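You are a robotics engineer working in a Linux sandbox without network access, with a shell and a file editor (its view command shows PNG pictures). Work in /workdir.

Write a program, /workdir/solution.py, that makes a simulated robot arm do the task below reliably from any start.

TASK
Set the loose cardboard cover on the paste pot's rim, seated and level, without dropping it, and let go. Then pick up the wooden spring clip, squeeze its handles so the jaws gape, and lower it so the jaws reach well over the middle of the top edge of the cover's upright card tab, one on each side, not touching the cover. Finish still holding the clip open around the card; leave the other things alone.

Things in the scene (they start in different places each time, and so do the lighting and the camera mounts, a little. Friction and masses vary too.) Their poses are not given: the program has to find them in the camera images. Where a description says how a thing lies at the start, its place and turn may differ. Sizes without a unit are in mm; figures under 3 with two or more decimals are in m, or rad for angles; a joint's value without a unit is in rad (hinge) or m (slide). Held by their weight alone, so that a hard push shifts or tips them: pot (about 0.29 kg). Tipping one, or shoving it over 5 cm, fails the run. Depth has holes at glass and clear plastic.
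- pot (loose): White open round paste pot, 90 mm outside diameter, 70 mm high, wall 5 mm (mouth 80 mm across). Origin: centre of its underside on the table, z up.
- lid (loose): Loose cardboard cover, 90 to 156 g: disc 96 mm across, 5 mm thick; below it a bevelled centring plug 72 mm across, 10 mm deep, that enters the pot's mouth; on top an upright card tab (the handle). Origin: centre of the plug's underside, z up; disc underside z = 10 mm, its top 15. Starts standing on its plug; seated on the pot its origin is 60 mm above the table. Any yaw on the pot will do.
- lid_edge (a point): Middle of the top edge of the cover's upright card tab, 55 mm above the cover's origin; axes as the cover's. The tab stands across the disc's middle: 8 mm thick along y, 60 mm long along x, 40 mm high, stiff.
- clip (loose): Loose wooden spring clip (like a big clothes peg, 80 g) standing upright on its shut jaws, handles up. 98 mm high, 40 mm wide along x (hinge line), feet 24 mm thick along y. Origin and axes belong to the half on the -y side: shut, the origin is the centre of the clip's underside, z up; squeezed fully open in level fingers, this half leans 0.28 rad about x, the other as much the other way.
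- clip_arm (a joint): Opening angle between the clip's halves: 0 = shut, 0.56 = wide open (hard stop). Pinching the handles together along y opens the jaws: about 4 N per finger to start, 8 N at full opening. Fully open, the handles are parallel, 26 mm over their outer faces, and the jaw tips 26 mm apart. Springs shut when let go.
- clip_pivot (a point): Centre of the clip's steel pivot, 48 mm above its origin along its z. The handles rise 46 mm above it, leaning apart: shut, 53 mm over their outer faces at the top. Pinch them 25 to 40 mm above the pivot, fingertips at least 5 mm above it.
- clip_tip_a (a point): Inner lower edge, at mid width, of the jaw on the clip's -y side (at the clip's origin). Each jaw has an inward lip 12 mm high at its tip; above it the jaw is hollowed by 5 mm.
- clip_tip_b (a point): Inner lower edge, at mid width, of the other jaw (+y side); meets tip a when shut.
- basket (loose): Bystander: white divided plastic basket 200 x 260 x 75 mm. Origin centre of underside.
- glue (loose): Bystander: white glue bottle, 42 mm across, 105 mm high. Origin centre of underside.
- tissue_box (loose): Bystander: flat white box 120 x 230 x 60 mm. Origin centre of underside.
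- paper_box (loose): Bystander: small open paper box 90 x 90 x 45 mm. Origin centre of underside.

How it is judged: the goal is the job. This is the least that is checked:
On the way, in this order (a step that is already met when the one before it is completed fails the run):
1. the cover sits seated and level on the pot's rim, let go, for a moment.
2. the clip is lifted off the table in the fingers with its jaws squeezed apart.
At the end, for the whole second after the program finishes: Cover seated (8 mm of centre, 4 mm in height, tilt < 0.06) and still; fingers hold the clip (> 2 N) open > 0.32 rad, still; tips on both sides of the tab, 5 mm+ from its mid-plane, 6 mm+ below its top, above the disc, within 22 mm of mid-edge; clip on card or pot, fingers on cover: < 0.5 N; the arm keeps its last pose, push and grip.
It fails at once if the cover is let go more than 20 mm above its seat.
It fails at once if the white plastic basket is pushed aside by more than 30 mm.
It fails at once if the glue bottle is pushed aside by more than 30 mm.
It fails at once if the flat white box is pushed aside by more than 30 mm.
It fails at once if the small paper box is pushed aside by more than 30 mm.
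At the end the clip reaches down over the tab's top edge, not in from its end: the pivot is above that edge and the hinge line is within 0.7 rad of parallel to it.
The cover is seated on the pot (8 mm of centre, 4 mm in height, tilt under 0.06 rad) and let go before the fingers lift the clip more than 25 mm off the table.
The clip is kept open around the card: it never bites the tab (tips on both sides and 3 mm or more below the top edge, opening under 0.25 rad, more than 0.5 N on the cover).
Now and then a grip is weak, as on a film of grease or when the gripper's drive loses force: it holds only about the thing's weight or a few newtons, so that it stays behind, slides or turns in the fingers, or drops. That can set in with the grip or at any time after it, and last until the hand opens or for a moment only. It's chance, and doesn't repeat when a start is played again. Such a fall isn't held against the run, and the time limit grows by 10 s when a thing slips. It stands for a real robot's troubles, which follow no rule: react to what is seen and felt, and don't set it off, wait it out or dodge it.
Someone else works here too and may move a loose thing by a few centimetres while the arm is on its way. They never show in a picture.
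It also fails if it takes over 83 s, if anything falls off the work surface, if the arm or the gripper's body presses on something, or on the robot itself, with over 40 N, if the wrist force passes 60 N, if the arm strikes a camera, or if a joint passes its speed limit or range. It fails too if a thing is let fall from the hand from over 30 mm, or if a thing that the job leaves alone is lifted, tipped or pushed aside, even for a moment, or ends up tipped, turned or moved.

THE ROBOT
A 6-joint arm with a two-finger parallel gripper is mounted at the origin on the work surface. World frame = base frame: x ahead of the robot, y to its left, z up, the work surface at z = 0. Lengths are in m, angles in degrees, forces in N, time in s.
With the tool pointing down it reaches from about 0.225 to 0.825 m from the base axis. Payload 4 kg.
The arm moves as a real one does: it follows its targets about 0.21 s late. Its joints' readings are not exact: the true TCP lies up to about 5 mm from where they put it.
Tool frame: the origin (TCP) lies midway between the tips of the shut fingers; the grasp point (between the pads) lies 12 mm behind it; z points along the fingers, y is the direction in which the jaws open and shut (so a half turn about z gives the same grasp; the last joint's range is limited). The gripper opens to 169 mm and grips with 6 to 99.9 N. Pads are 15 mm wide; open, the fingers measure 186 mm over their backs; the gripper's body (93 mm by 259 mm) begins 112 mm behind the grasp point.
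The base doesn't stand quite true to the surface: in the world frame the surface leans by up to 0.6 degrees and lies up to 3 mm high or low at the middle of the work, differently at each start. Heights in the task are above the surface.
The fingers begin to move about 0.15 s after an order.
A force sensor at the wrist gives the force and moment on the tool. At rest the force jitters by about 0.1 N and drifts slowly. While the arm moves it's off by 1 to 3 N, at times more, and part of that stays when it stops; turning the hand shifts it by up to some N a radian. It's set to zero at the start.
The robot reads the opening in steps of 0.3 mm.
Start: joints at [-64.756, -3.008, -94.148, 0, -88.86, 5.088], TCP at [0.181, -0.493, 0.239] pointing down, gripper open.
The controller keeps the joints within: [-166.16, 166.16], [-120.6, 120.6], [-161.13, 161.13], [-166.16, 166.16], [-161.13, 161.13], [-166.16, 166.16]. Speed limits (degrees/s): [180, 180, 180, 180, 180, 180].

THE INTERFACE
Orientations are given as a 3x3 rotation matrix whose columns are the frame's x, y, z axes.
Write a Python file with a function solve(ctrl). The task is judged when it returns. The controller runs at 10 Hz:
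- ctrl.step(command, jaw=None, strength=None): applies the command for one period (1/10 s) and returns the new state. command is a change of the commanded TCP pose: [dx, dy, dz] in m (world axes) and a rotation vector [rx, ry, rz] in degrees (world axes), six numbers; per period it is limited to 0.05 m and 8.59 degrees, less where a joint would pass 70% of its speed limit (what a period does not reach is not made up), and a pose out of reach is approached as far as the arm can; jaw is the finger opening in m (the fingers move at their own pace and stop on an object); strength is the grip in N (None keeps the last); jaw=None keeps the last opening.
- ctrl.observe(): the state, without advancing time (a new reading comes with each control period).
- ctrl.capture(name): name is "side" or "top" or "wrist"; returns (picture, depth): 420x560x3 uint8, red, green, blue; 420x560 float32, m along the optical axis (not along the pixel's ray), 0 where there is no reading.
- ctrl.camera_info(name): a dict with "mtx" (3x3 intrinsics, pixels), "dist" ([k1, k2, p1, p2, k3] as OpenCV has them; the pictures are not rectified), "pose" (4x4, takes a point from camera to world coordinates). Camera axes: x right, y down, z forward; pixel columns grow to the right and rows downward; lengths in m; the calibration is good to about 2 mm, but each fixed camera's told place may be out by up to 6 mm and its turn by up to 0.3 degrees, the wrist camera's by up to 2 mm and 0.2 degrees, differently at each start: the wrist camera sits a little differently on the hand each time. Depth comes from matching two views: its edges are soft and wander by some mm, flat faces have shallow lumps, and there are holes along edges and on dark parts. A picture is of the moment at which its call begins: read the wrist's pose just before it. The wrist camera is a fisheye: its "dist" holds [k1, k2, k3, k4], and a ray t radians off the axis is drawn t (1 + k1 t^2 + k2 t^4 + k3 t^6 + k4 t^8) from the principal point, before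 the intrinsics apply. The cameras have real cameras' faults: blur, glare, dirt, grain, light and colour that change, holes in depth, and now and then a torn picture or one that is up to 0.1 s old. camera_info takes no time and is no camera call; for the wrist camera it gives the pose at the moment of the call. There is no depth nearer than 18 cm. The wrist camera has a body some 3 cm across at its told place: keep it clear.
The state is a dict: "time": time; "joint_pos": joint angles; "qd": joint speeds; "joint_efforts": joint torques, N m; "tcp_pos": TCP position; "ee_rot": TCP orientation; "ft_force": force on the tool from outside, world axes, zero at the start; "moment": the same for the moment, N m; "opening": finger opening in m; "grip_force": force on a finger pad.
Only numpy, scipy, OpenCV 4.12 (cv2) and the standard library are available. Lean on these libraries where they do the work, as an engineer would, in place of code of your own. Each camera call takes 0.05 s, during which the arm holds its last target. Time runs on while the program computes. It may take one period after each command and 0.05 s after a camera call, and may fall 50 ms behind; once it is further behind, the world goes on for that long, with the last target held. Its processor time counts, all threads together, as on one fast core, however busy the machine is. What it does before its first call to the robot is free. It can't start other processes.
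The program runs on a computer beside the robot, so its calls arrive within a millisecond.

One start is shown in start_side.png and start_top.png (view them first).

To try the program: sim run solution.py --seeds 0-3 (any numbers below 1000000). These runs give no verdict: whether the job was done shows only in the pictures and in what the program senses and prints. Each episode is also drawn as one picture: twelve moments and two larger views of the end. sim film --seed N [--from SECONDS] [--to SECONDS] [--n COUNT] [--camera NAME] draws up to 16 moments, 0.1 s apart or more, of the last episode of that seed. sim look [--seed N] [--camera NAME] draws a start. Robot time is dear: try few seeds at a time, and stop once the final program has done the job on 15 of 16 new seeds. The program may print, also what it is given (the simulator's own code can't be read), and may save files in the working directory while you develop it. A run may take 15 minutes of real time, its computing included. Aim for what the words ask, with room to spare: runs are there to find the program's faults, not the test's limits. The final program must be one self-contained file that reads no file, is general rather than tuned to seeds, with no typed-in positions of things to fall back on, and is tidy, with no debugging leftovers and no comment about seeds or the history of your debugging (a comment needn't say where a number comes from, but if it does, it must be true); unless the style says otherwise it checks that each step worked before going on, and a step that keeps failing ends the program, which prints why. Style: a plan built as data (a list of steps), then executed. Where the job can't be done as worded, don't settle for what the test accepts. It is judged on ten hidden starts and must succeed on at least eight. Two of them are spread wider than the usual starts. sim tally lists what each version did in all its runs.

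View /workdir/start_side.png

View /workdir/start_top.png

```bash
cd /workdir; ls -la; sim --help; nproc; python3 -V; python3 -c "import matplotlib; print(matplotlib.__version__)"
```

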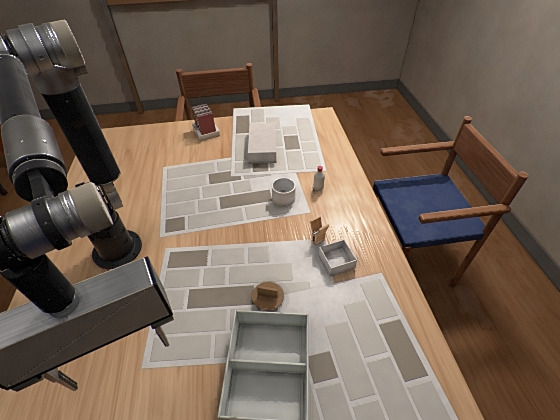

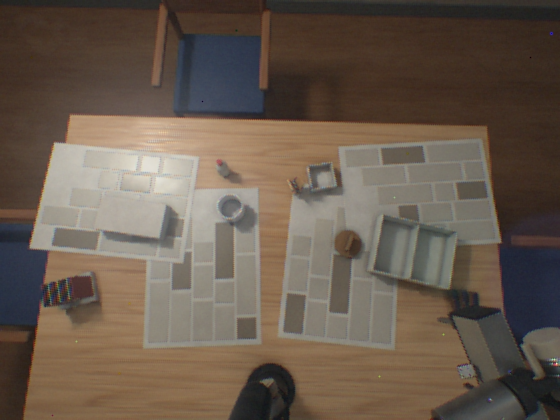

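```text
total 620
drwxr-xr-x  3 agent agent   4096 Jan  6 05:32 .
drwxr-xr-x 23 root  root    4096 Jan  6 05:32 ..
drwxr-xr-x  2 agent agent   4096 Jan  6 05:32 pics
-rw-r--r--  1 agent agent 331888 Jan  1  1970 start_side.png
-rw-r--r--  1 agent agent 284767 Jan  1  1970 start_top.png
usage: sim [-h] {run,look,film,tally} ...

positional arguments:
  {run,look,film,tally}

options:
  -h, --help            show this help message and exit
4
Python 3.13.15
Traceback (most recent call last):
  File "<string>", line 1, in <module>
    import matplotlib; print(matplotlib.__version__)
    ^^^^^^^^^^^^^^^^^
ModuleNotFoundError: No module named 'matplotlib'
```

```bash
cd /workdir; for c in run look film tally; do sim $c --help; done; ls pics; python3 -c "import cv2, scipy, numpy; print(cv2.__version__, scipy.__version__, numpy.__version__)"; for s in 1 2 3 4 5 6; do sim look --seed $s --camera top; done
```

```text
usage: sim run [-h] [--seeds SEEDS] [--film] program

positional arguments:
  program

options:
  -h, --help     show this help message and exit
  --seeds SEEDS
  --film
usage: sim look [-h] [--seed SEED] [--camera CAMERA]

options:
  -h, --help       show this help message and exit
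  --seed SEED
  --camera CAMERA
usage: sim film [-h] [--seed SEED] [--from START] [--to STOP] [--n N]
                [--camera CAMERA]

options:
  -h, --help       show this help message and exit
  --seed SEED
  --from START
  --to STOP
  --n N
  --camera CAMERA
usage: sim tally [-h] [program]

positional arguments:
  program

options:
  -h, --help  show this help message and exit
4.12.0 1.16.1 2.3.5
picture: /workdir/pics/look_1.png
picture: /workdir/pics/look_2.png
picture: /workdir/pics/look_3.png
picture: /workdir/pics/look_4.png
picture: /workdir/pics/look_5.png
picture: /workdir/pics/look_6.png
```

```bash
cd /workdir; python3 -c "
import cv2,numpy as np
im=[cv2.imread(f'pics/look_{i}.png') for i in range(1,7)]
print(im[0].shape)
cv2.imwrite('m.png',np.vstack([np.hstack(im[:3]),np.hstack(im[3:])]))"
mkdir -p d
cat > cap.py <<'E'
import numpy as np, pickle, os, time
def solve(ctrl):
    out={}
    for n in ("side","top","wrist"):
        out[n]=[]
        for k in range(3):
            info=ctrl.camera_info(n)
            out[n].append((info,)+tuple(ctrl.capture(n)))
    out['s']=ctrl.observe()
    print(out['s']); 
    for n in ("side","top","wrist"): print(n,out[n][0][0])
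    print(os.getcwd(), dir(ctrl))
    pickle.dump(out,open(f'/workdir/d/cap_{time.time():.3f}.pkl','wb'))
E
sim run cap.py --seeds 0
```

View /workdir/m.png

```text
(420, 560, 3)
seed 0: ran (1.75 s)
  peaks (forces smoothed over 0.04 s; joint_speed as a share of its limit): {'wrist_N': 0.01, 'joint_speed': 0.0}
  printed:
    {'time': 0.45, 'joint_pos': array([-64.68151687,  -3.00972892, -94.27054944,   0.20027636,
           -88.8377581 ,   5.08530995]), 'qd': array([ 0.0085066 , -0.04392633,  0.12527385, -0.11696822,  0.02733631,
            0.10748729]), 'joint_efforts': array([ 2.18717235e-01, -2.44596830e+01,  2.21752602e+01, -1.34311959e+00,
            6.60996220e-04,  9.76491292e-02]), 'tcp_pos': array([ 0.18248801, -0.49136381,  0.23717934]), 'ee_rot': array([[ 0.34577462, -0.93831447,  0.00242334],
           [-0.93831542, -0.34576709,  0.00304966],
           [-0.00202363, -0.00332836, -0.99999241]]), 'ft_force': array([ 0.05988801, -0.00522888,  0.07123143]), 'moment': array([ 0.00210482,  0.00318416, -0.00748073]), 'grip_force': 0.0, 'opening': 0.16902399999999998}
    side {'mtx': array([[343.7175 ,   0.     , 281.565  ],
           [  0.     , 343.1925 , 212.78125],
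           [  0.     ,   0.     ,   1.     ]]), 'dist': array([-0.05363,  0.0599 ,  0.00045,  0.00134, -0.0205 ]), 'pose': array([[ 0.99265331, -0.08430235,  0.08679008,  0.48333734],
           [-0.12091493, -0.71701485,  0.68649056, -0.79578793],
           [ 0.00435701, -0.69194134, -0.72194058,  0.88578556],
           [ 0.        ,  0.        ,  0.        ,  1.        ]])}
    top {'mtx': array([[334.5125,   0.    , 281.8625],
           [  0.    , 334.5125, 215.45  ],
           [  0.    ,   0.    ,   1.    ]]), 'dist': array([0., 0., 0., 0., 0.]), 'pose': array([[-0.007288  , -0.98117169,  0.193     ,  0.36067018],
           [-0.99996605,  0.00789307,  0.00236635, -0.01994935],
           [-0.00384516, -0.1929762 , -0.9811959 ,  1.18641008],
           [ 0.        ,  0.        ,  0.        ,  1.        ]])}
    wrist {'mtx': array([[151.34583333,   0.        , 279.5       ],
           [  0.        , 151.34583333, 209.5       ],
           [  0.        ,   0.        ,   1.        ]]), 'dist': array([ 0.1158, -0.0274,  0.    ,  0.    ]), 'pose': array([[-0.9384541 , -0.33904227, -0.06598661,  0.21998061],
           [-0.34539166,  0.91952452,  0.18756134, -0.54922442],
           [-0.00291491,  0.19880894, -0.98003393,  0.46210498],
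           [ 0.        ,  0.        ,  0.        ,  1.        ]])}
    /workdir ['PlanningError', '__class__', '__delattr__', '__dict__', '__dir__', '__doc__', '__eq__', '__format__', '__ge__', '__getattribute__', '__getstate__', '__gt__', '__hash__', '__init__', '__init_subclass__', '__le__', '__lt__', '__module__', '__ne__', '__new__', '__reduce__', '__reduce_ex__', '__repr__', '__setattr__', '__sizeof__', '__str__', '__subclasshook__', '__weakref__', 'camera_info', 'capture', 'observe', 'step']
1 run
```

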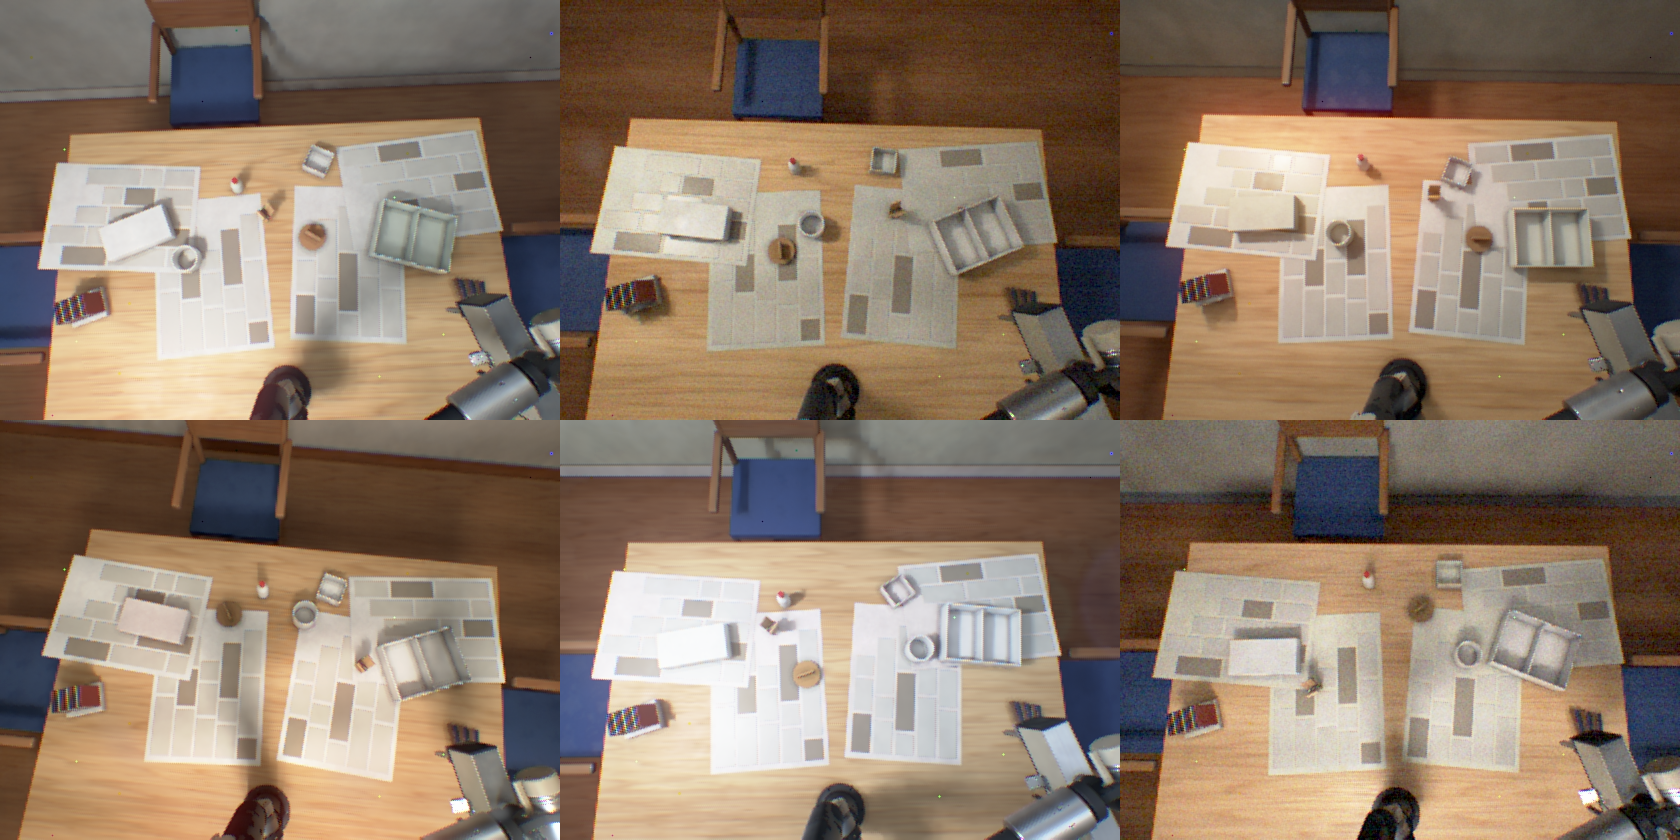

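```bash
cd /workdir; cat > lib.py <<'E'
import numpy as np, cv2, pickle, glob
def rays(info,name):
    u,v=np.meshgrid(np.arange(560.),np.arange(420.))
    K=info['mtx']; 
    if name=='wrist':
        x=(u-K[0,2])/K[0,0]; y=(v-K[1,2])/K[1,1]; r=np.hypot(x,y)
        t=np.linspace(0,1.9,2000); k=info['dist']
        td=t*(1+k[0]*t**2+k[1]*t**4)
        m=np.argmax(td); th=np.interp(r,td[:m],t[:m]); th=np.minimum(th,1.5)
        s=np.tan(th)/np.maximum(r,1e-9)
        return np.dstack([x*s,y*s,np.ones_like(x)])
    p=cv2.undistortPoints(np.dstack([u,v]).reshape(-1,1,2),K,info['dist']).reshape(420,560,2)
    return np.dstack([p,np.ones((420,560))])
def cloud(info,dep,name):
    P=rays(info,name)*dep[...,None]
    T=info['pose']; return P@T[:3,:3].T+T[:3,3]
def hcol(z,valid,lo=-0.01,hi=0.12):
    c=cv2.applyColorMap(np.clip((z-lo)/(hi-lo)*255,0,255).astype(np.uint8),cv2.COLORMAP_TURBO); c[~valid]=0; return c
E
python3 -c "
from lib import *
o=pickle.load(open(glob.glob('d/cap*')[0],'rb'))
rows=[]
for n in ('side','top','wrist'):
    i,im,d=o[n][0]; P=cloud(i,d,n)
    rows.append(np.hstack([im[...,::-1],hcol(P[...,2],d>0)]))
cv2.imwrite('m.png',cv2.resize(np.vstack(rows),None,fx=1.4,fy=1.4,interpolation=cv2.INTER_NEAREST))
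s=o['s'];T=np.eye(4);T[:3,:3]=s['ee_rot'];T[:3,3]=s['tcp_pos'];print(np.linalg.inv(T)@o['wrist'][2][0]['pose'])
"
```

View /workdir/m.png

```text
[[-4.00401700e-04 -9.80438644e-01 -1.96824556e-01  6.68002956e-02]
 [ 9.99999835e-01 -4.73795103e-04  3.25799769e-04 -1.59229347e-02]
 [-4.12681195e-04 -1.96824393e-01  9.80438671e-01 -2.25009696e-01]
 [ 0.00000000e+00  0.00000000e+00  0.00000000e+00  1.00000000e+00]]
```

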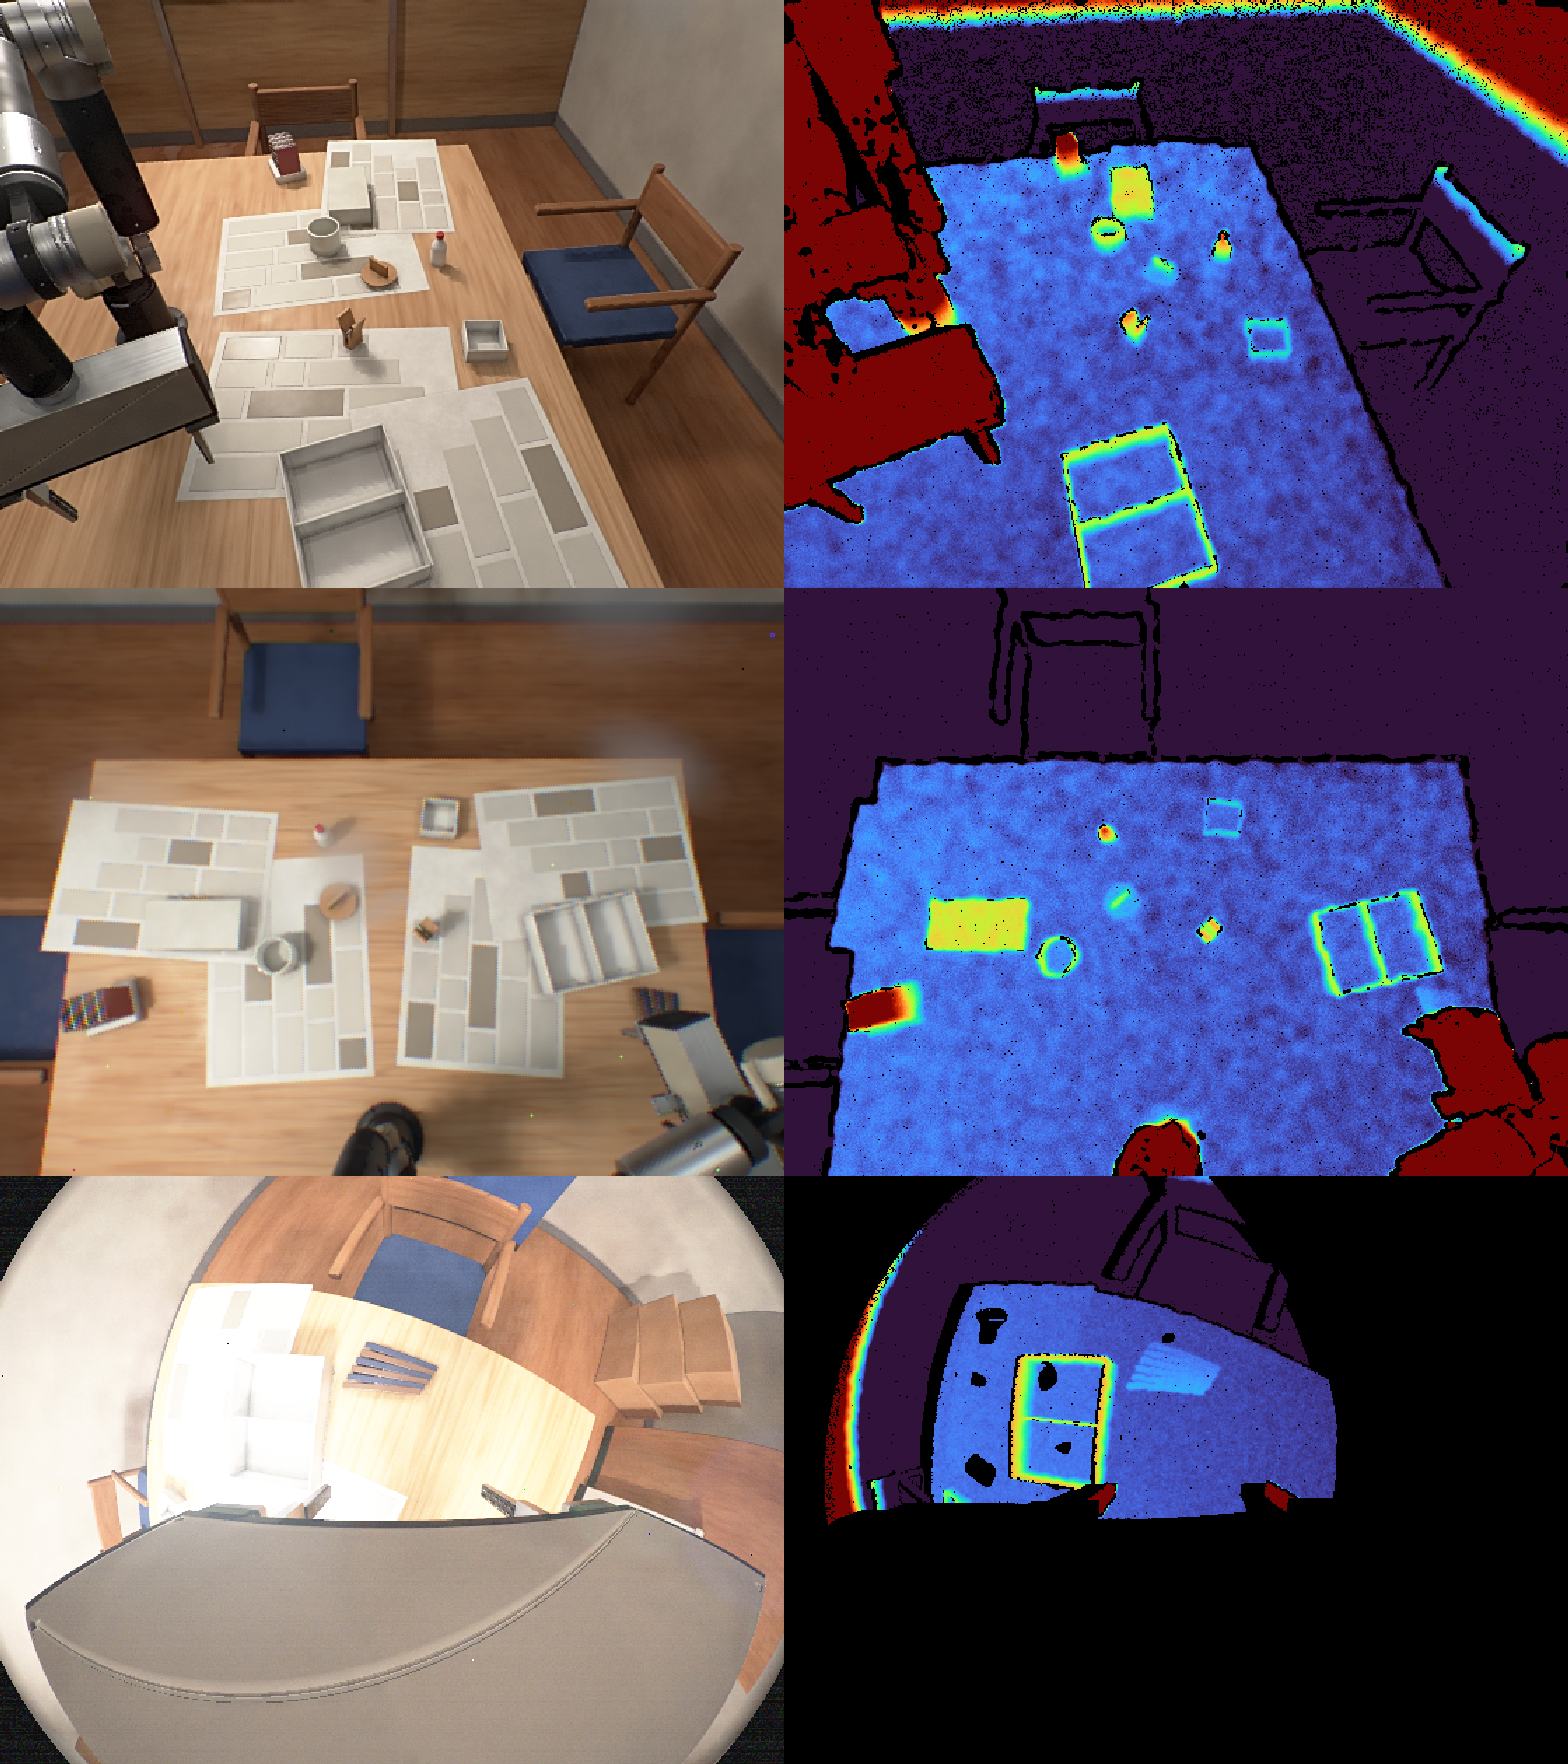

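```bash
cd /workdir; sed -i '/print/d' cap.py; sim run cap.py --seeds 1-15 | grep -c ran; ls d pics; python3 -c "
from lib import *
fs=sorted(glob.glob('d/cap*'))
for f in fs[:3]:
  o=pickle.load(open(f,'rb'))
  for n,sl in (('side',np.s_[240:290,170:230]),('top',np.s_[260:340,150:400]),('wrist',np.s_[170:210,270:330])):
    Z=[cloud(i,d,n)[...,2][sl] for i,im,d in o[n]]; ok=np.all([d[sl]>0 for _,_,d in o[n]],0)
    print(n,[round(float(z[ok].mean()),4) for z in Z],Z[0][ok].std().round(4),(Z[0]-Z[1])[ok].std().round(4),(Z[0]-Z[2])[ok].std().round(4))
"
```

```text
15
d:
cap_1799213575.937.pkl
cap_1799213640.790.pkl
cap_1799213640.881.pkl
cap_1799213641.063.pkl
cap_1799213641.064.pkl
cap_1799213646.712.pkl
cap_1799213646.999.pkl
cap_1799213647.943.pkl
cap_1799213648.730.pkl
cap_1799213653.740.pkl
cap_1799213654.062.pkl
cap_1799213654.548.pkl
cap_1799213655.348.pkl
cap_1799213659.329.pkl
cap_1799213660.001.pkl
cap_1799213660.180.pkl

pics:
look_1.png
look_2.png
look_3.png
look_4.png
look_5.png
look_6.png
side [0.0032, 0.0036, 0.0028] 0.0027 0.0031 0.0031
top [0.0052, 0.0053, 0.0055] 0.0068 0.0038 0.0037
wrist [0.0006, 0.0005, 0.0005] 0.0014 0.0018 0.0018
side [-0.014, -0.0147, -0.0138] 0.0029 0.0033 0.003
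top [-0.0015, -0.0015, -0.0015] 0.0039 0.0037 0.0037
wrist [-0.004, -0.004, -0.0041] 0.0017 0.0019 0.0019
side [0.0012, 0.0011, 0.0004] 0.0029 0.0032 0.0032
top [-0.0083, -0.0083, -0.0082] 0.0048 0.0038 0.0038
wrist [0.0018, 0.0017, 0.0018] 0.0013 0.0018 0.0018
```

```bash
cd /workdir; cat > hm.py <<'E'
from lib import *
def plane(P):
    m=(P[...,0]>0.2)&(P[...,0]<0.75)&(abs(P[...,1])<0.45)&(abs(P[...,2])<0.035)
    Q=P[m][::5]; A=np.c_[Q[:,:2],np.ones(len(Q))]; k=np.ones(len(Q),bool)
    for t in (0.012,0.008,0.006):
        c=np.linalg.lstsq(A[k],Q[k,2],rcond=None)[0]; k=abs(A@c-Q[:,2])<t
    return c
tiles=[]
for f in sorted(glob.glob('d/cap*')):
    o=pickle.load(open(f,'rb'))
    i=o['top'][0][0]; D=np.array([x[2] for x in o['top']]); d=D.sum(0)/np.maximum((D>0).sum(0),1)
    P=cloud(i,d,'top'); c=plane(P); h=P[...,2]-P[...,:2]@c[:2]-c[2]
    print(c.round(4), plane(cloud(o['side'][0][0],o['side'][0][2],'side')).round(4))
    sl=np.s_[130:300,130:430]
    tiles.append(np.vstack([o['top'][0][1][...,::-1][sl],hcol(h,d>0)[sl]]))
cv2.imwrite('m.png',cv2.resize(np.vstack([np.hstack(tiles[i:i+4]) for i in range(0,16,4)]),None,fx=1.5,fy=1.5,interpolation=cv2.INTER_NEAREST))
E
python3 hm.py
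```

View /workdir/m.png

```text
[0.0001 0.0063 0.0044] [-0.0016  0.0055  0.0048]
[ 0.0108 -0.0007 -0.0045] [ 0.0142 -0.0039 -0.0188]
[-0.0087  0.0047 -0.0061] [-0.0091 -0.0028  0.0031]
[0.0065 0.0065 0.0021] [ 0.0075  0.0061 -0.0057]
[-0.0052 -0.003  -0.0033] [-0.0057 -0.0004  0.0058]
[ 0.0009  0.0089 -0.0044] [0.0035 0.0086 0.0025]
[-0.0041 -0.004   0.0131] [-0.0012 -0.001   0.0036]
[ 0.0097  0.007  -0.0011] [ 0.0078  0.0083 -0.0037]
[-0.0028 -0.0014  0.0015] [-0.0052 -0.0048  0.0067]
[-0.0044 -0.0039 -0.0029] [-0.0057  0.0005  0.0052]
[-0.0066  0.0068  0.0015] [-0.0075  0.0068  0.008 ]
[ 0.0024 -0.0047 -0.0006] [ 0.0051 -0.0037 -0.0017]
[ 0.0098 -0.0016  0.0008] [ 0.0081 -0.0072 -0.0014]
[-0.0013  0.0027  0.0062] [-0.0099  0.0021  0.0087]
[ 0.0059 -0.0052 -0.0055] [ 0.0082 -0.0069 -0.0043]
[ 0.0002  0.0097 -0.0042] [ 0.0004  0.0049 -0.0031]
```

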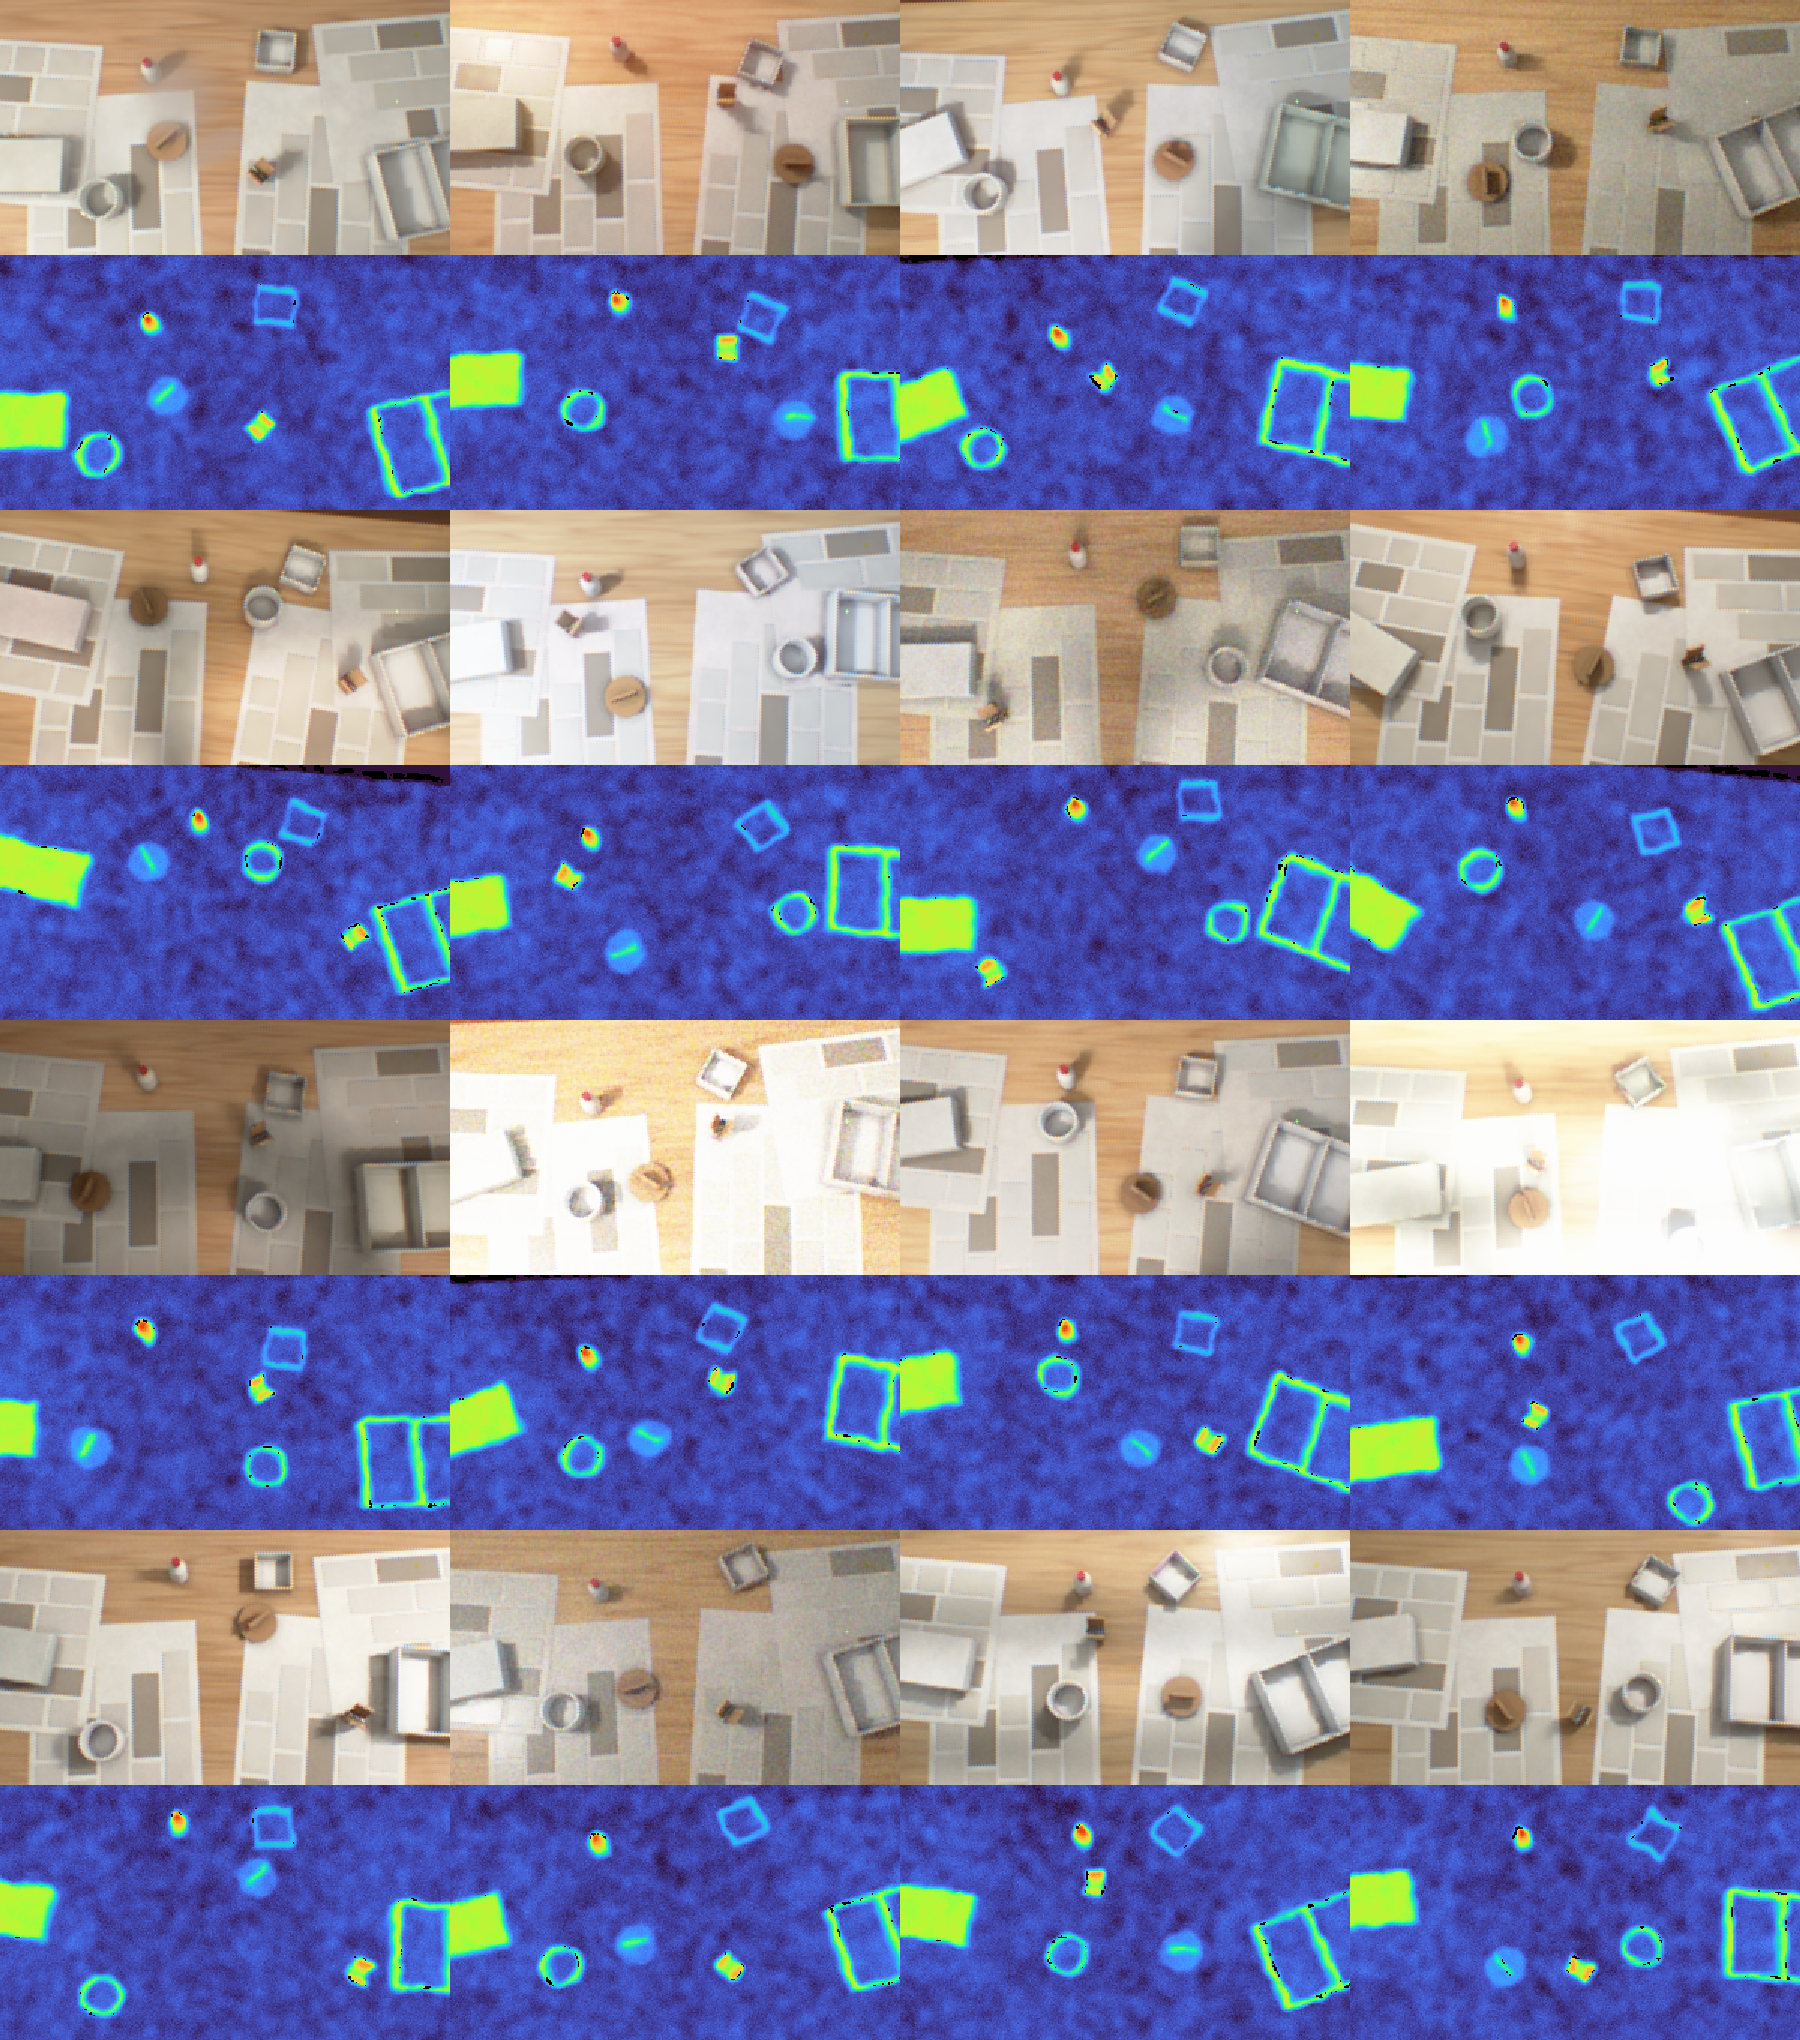

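```bash
cd /workdir; cat > coarse.py <<'E'
from lib import *
from scipy import ndimage
import time
CELL=0.003; X0,Y0=0.12,-0.66; NX,NY=250,440
def plane(P):
    m=(P[:,0]>0.2)&(P[:,0]<0.75)&(abs(P[:,1])<0.45)&(abs(P[:,2])<0.035)
    Q=P[m][::5]; A=np.c_[Q[:,:2],np.ones(len(Q))]; k=np.ones(len(Q),bool)
    for t in (0.012,0.008,0.006):
        c=np.linalg.lstsq(A[k],Q[k,2],rcond=None)[0]; k=abs(A@c-Q[:,2])<t
    return c
def hmap(P):
    c=plane(P); h=P[:,2]-P[:,:2]@c[:2]-c[2]
    i=np.round((P[:,0]-X0)/CELL).astype(int); j=np.round((P[:,1]-Y0)/CELL).astype(int)
    k=(i>=0)&(i<NX)&(j>=0)&(j<NY)&(h>-0.02)
    H=np.full((NX,NY),-1,np.float32); np.maximum.at(H,(i[k],j[k]),h[k].astype(np.float32))
    idx=ndimage.distance_transform_edt(H<-0.5,return_distances=False,return_indices=True)
    return np.clip(H[tuple(idx)],0,0.2)
def templ(name,yaw):
    g=np.arange(-21,22)*CELL; X,Y=np.meshgrid(g,g,indexing='ij')
    x=X*np.cos(yaw)+Y*np.sin(yaw); y=-X*np.sin(yaw)+Y*np.cos(yaw); r=np.hypot(x,y)
    if name=='pot': T=np.where(r<0.036,0.005,np.where(r<0.047,0.06,0)); M=r<0.058
    if name=='lid': T=np.where((abs(x)<0.03)&(abs(y)<0.006),0.045,np.where(r<0.048,0.015,0)); M=r<0.06
    if name=='clip': T=np.where((abs(x)<0.02)&(abs(y)<0.026),np.where(abs(y)>0.012,0.085,0.065),0); M=r<0.045
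    if name=='glue': T=np.where(r<0.008,0.1,np.where(r<0.02,0.07,0)); M=r<0.045
    T=cv2.GaussianBlur(T.astype(np.float32),(0,0),1.0)
    return T,M.astype(np.float32)
def find(H,name):
    Hs=cv2.GaussianBlur(H,(0,0),0.8)
    yaws=np.arange(0,np.pi,np.pi/8) if name in('lid','clip') else [0]
    S=[]
    for a in yaws:
        T,M=templ(name,a)
        if not S: E=cv2.filter2D(Hs*Hs,-1,M)
        S.append((E-2*cv2.filter2D(Hs,-1,T*M))/(T*T*M).sum()+1)
    S=np.array(S); B=S.min(0); out=[]
    for k in range(3):
        i,j=np.unravel_index(B.argmin(),B.shape); out.append((round(X0+i*CELL,3),round(Y0+j*CELL,3),round(float(yaws[S[:,i,j].argmin()]),2),round(float(B[i,j]),2)))
        cv2.circle(B,(int(j),int(i)),16,9,-1)
    return out
if __name__=='__main__':
  for f in sorted(glob.glob('d/cap*')):
    o=pickle.load(open(f,'rb'))
    i=o['top'][0][0]; D=np.array([x[2] for x in o['top']]); d=D.sum(0)/np.maximum((D>0).sum(0),1)
    t=time.process_time();H=hmap(cloud(i,d,'top')[d>0])
    s=''
    for n in ('pot','lid','clip','glue'):
        r=find(H,n); s+=f' {n} {tuple(map(float,r[0]))} {r[1][3]}'
    print(s,round(time.process_time()-t,2))
E
python3 coarse.py
cat > ex1.py <<'E'
import sys; sys.path.insert(0,'/workdir')
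from coarse import *
from scipy.spatial.transform import Rotation as Ro
def down(yaw):
    c,s=np.cos(yaw),np.sin(yaw); return np.array([[c,s,0],[s,-c,0],[0,0,-1.]])
def solve(ctrl):
    i=ctrl.camera_info('top'); d=ctrl.capture('top')[1]
    H=hmap(cloud(i,d,'top')[d>0]); s=ctrl.observe(); cur=[s['tcp_pos'].copy(),s['ee_rot'].copy()]
    log=[];tr=[]
    def move(p,R,jaw=None):
        dp=np.array(p)-cur[0]; rv=Ro.from_matrix(R@cur[1].T).as_rotvec(degrees=True)
        n=int(max(np.linalg.norm(dp)/0.025,np.linalg.norm(rv)/4.5,4)); u=np.linspace(0,1,n+1); u=np.diff(u*u*(3-2*u))
        for k in u: tr.append(ctrl.step(np.r_[dp*k,rv*k],jaw=jaw))
        cur[:]=np.array(p),R
        for k in range(6): tr.append(ctrl.step(np.zeros(6))); 
        print([ (1000*np.linalg.norm(t['tcp_pos']-cur[0])).round(1).item() for t in tr[-7:]],tr[-1]['joint_pos'].round(0),tr[-1]['ft_force'].round(1))
    def shot(n):
        for k in range(2):
            i=ctrl.camera_info('wrist'); s=ctrl.observe(); log.append((n,i,s)+tuple(ctrl.capture('wrist')))
    for n,z in (('lid',0.09),('pot',0.11),('clip',0.13)):
        x,y,a,_=find(H,n)[0]; az=np.arctan2(y,x); a=az+(a-az+np.pi/2)%np.pi-np.pi/2 if n!='pot' else az
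        R=down(a)
        move([x,y,0.17],R,0.08); shot((n,x,y,a))
        move([x,y,z],R); shot((n,x,y,a))
        move(np.array([x,y,0.13])-R[:,0]*0.06,R); shot((n,x,y,a))
    pickle.dump((log,tr),open(f'/workdir/d/ex1_{time.time():.3f}.pkl','wb'))
E
sim run ex1.py --seeds 0-1
```

```text
 pot (0.426, 0.279, 0.0, 0.21) 0.58 lid (0.564, 0.132, 2.36, 0.06) 0.42 clip (0.486, -0.09, 0.79, 0.07) 0.14 glue (0.732, 0.168, 0.0, 0.16) 0.49 0.3
 pot (0.498, 0.234, 0.0, 0.2) 0.55 lid (0.495, -0.27, 1.57, 0.08) 0.43 clip (0.765, 0.159, 1.96, 0.13) 0.18 glue (0.762, 0.159, 0.0, 0.27) 0.47 0.27
 pot (0.447, 0.345, 0.0, 0.2) 0.54 lid (0.51, -0.108, 1.18, 0.06) 0.4 clip (0.603, 0.054, 0.79, 0.11) 0.14 glue (0.708, 0.162, 0.0, 0.29) 0.51 0.23
 pot (0.558, 0.096, 0.0, 0.21) 0.57 lid (0.468, 0.198, 0.39, 0.07) 0.39 clip (0.618, -0.207, 1.96, 0.13) 0.14 glue (0.774, 0.165, 0.0, 0.21) 0.45 0.19
 pot (0.678, -0.072, 0.0, 0.19) 0.52 lid (0.657, 0.21, 0.79, 0.06) 0.4 clip (0.513, -0.303, 0.79, 0.13) 0.15 glue (0.759, 0.09, 0.0, 0.23) 0.42 0.19
 pot (0.528, -0.285, 0.0, 0.2) 0.58 lid (0.444, 0.114, 1.96, 0.04) 0.36 clip (0.621, 0.246, 2.75, 0.12) 0.16 glue (0.714, 0.195, 0.0, 0.18) 0.5 0.2
 pot (0.525, -0.249, 0.0, 0.18) 0.56 lid (0.696, -0.084, 2.36, 0.06) 0.49 clip (0.405, 0.291, 1.96, 0.13) 0.13 glue (0.792, 0.111, 0.0, 0.27) 0.46 0.19
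 pot (0.612, 0.246, 0.0, 0.23) 0.58 lid (0.528, -0.036, 2.75, 0.04) 0.43 clip (0.57, -0.27, 1.96, 0.16) 0.18 glue (0.774, 0.183, 0.0, 0.15) 0.49 0.19
 pot (0.441, -0.114, 0.0, 0.18) 0.56 lid (0.477, 0.303, 2.75, 0.12) 0.32 clip (0.624, -0.096, 1.96, 0.11) 0.15 glue (0.756, 0.18, 0.0, 0.37) 0.47 0.19
 pot (0.483, 0.222, 0.0, 0.2) 0.58 lid (0.522, 0.066, 1.18, 0.06) 0.41 clip (0.723, 0.204, 1.96, 0.15) 0.16 glue (0.72, 0.204, 0.0, 0.24) 0.49 0.19
 pot (0.627, 0.15, 0.0, 0.23) 0.55 lid (0.462, -0.051, 0.79, 0.06) 0.37 clip (0.744, 0.135, 1.57, 0.13) 0.14 glue (0.738, 0.135, 0.0, 0.21) 0.5 0.19
 pot (0.348, -0.252, 0.0, 0.19) 0.57 lid (0.438, 0.123, 0.39, 0.05) 0.4 clip (0.552, 0.108, 1.18, 0.11) 0.16 glue (0.729, 0.144, 0.0, 0.18) 0.48 0.19
 pot (0.393, 0.276, 0.0, 0.15) 0.56 lid (0.681, -0.081, 2.36, 0.06) 0.34 clip (0.807, 0.111, 1.57, 0.14) 0.15 glue (0.801, 0.111, 0.0, 0.24) 0.5 0.19
 pot (0.462, 0.27, 0.0, 0.19) 0.54 lid (0.513, 0.102, 1.96, 0.08) 0.42 clip (0.456, -0.12, 2.36, 0.08) 0.13 glue (0.753, 0.189, 0.0, 0.29) 0.44 0.19
 pot (0.465, 0.129, 0.0, 0.19) 0.59 lid (0.483, -0.141, 1.57, 0.07) 0.38 clip (0.753, 0.105, 1.96, 0.14) 0.16 glue (0.75, 0.102, 0.0, 0.3) 0.49 0.19
 pot (0.498, -0.141, 0.0, 0.17) 0.56 lid (0.447, 0.186, 0.79, 0.03) 0.38 clip (0.441, 0.003, 2.75, 0.09) 0.13 glue (0.756, 0.15, 0.0, 0.22) 0.53 0.19
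seed 0: ran (16.05 s)
  peaks (forces smoothed over 0.04 s; joint_speed as a share of its limit): {'wrist_N': 2.7, 'joint_speed': 0.34}
  printed:
    [15.4, 8.3, 4.9, 3.6, 3.1, 2.9, 2.7] [ 18.   5. -93.  -0. -82.  63.] [-3.9 -0.2 -0.1]
    [40.0, 20.2, 9.2, 4.9, 3.4, 2.9, 2.7] [ 18.   8. -99.  -0. -74.  63.] [-3.9  0.  -0.2]
    [33.8, 14.0, 4.5, 2.1, 2.3, 2.5, 2.4] [  23.    2. -100.   -0.  -78.   68.] [-3.8 -0.2 -0.2]
    [6.6, 3.2, 2.3, 2.3, 2.4, 2.4, 2.5] [  39.   -5. -103.   -0.  -82.    5.] [-10.6  -9.1  -0. ]
    [30.0, 15.2, 7.2, 4.2, 3.1, 2.7, 2.6] [  39.   -3. -108.   -0.  -75.    5.] [-10.8  -9.3   0.1]
    [27.4, 11.2, 3.1, 0.6, 1.7, 2.2, 2.4] [  39.  -13. -114.   -0.  -78.    6.] [-10.6  -9.3  -0.1]
    [23.2, 9.8, 4.4, 3.0, 2.6, 2.5, 2.3] [  -5.   -7. -105.   -0.  -82.  -50.] [-10.7 -11.    0.1]
    [21.0, 10.7, 5.4, 3.6, 2.9, 2.7, 2.6] [  -5.   -6. -108.   -0.  -77.  -50.] [-10.6 -11.1   0.1]
    [25.9, 9.4, 2.3, 1.9, 2.5, 2.5, 2.4] [ -11.  -11. -112.   -0.  -78.  -56.] [-10.5 -11.2   0. ]
seed 1: ran (16.94 s, 0.09 s of it while the program computed)
  peaks (forces smoothed over 0.04 s; joint_speed as a share of its limit): {'wrist_N': 2.94, 'joint_speed': 0.37}
  printed:
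    [9.5, 4.8, 2.9, 2.1, 2.1, 2.6, 2.4] [  -7.   -3. -101.   -0.  -82.  -74.] [-2.9 11.1 -0.1]
    [38.9, 19.2, 8.2, 3.8, 2.2, 1.7, 1.5] [  -7.   -1. -108.   -0.  -73.  -74.] [-3. 11. -0.]
    [34.3, 15.2, 5.5, 2.3, 1.8, 1.7, 1.6] [ -13.   -3. -106.   -0.  -77.  -81.] [-3.2 11.  -0.1]
    [16.9, 7.0, 3.1, 2.1, 1.8, 1.6, 1.5] [ 43.   3. -95.  -0. -82.   5.] [-0.3  9.8  0. ]
    [29.0, 13.8, 5.8, 2.9, 1.9, 1.6, 1.5] [ 43.   5. -99.  -0. -75.   5.] [-0.   9.9  0.4]
    [29.2, 13.0, 4.7, 1.4, 0.8, 1.1, 1.3] [  43.   -4. -107.   -0.  -77.    6.] [-0.1  9.9 -0. ]
    [14.1, 6.3, 3.3, 2.2, 1.7, 1.6, 1.6] [ 17.  27. -67.  -0. -86.  62.] [1.9 2.1 0.1]
    [19.9, 9.3, 4.0, 2.2, 1.7, 1.5, 1.5] [ 17.  28. -70.  -0. -82.  62.] [ 1.6  2.1 -0.1]
    [28.6, 10.2, 2.2, 0.9, 1.5, 1.6, 1.6] [ 21.  23. -76.   0. -81.  66.] [ 1.9  2.  -0.1]
seed 0 drawn, picture: /workdir/pics/film_18_0.png
seed 1 drawn, picture: /workdir/pics/film_18_1.png
2 run
```

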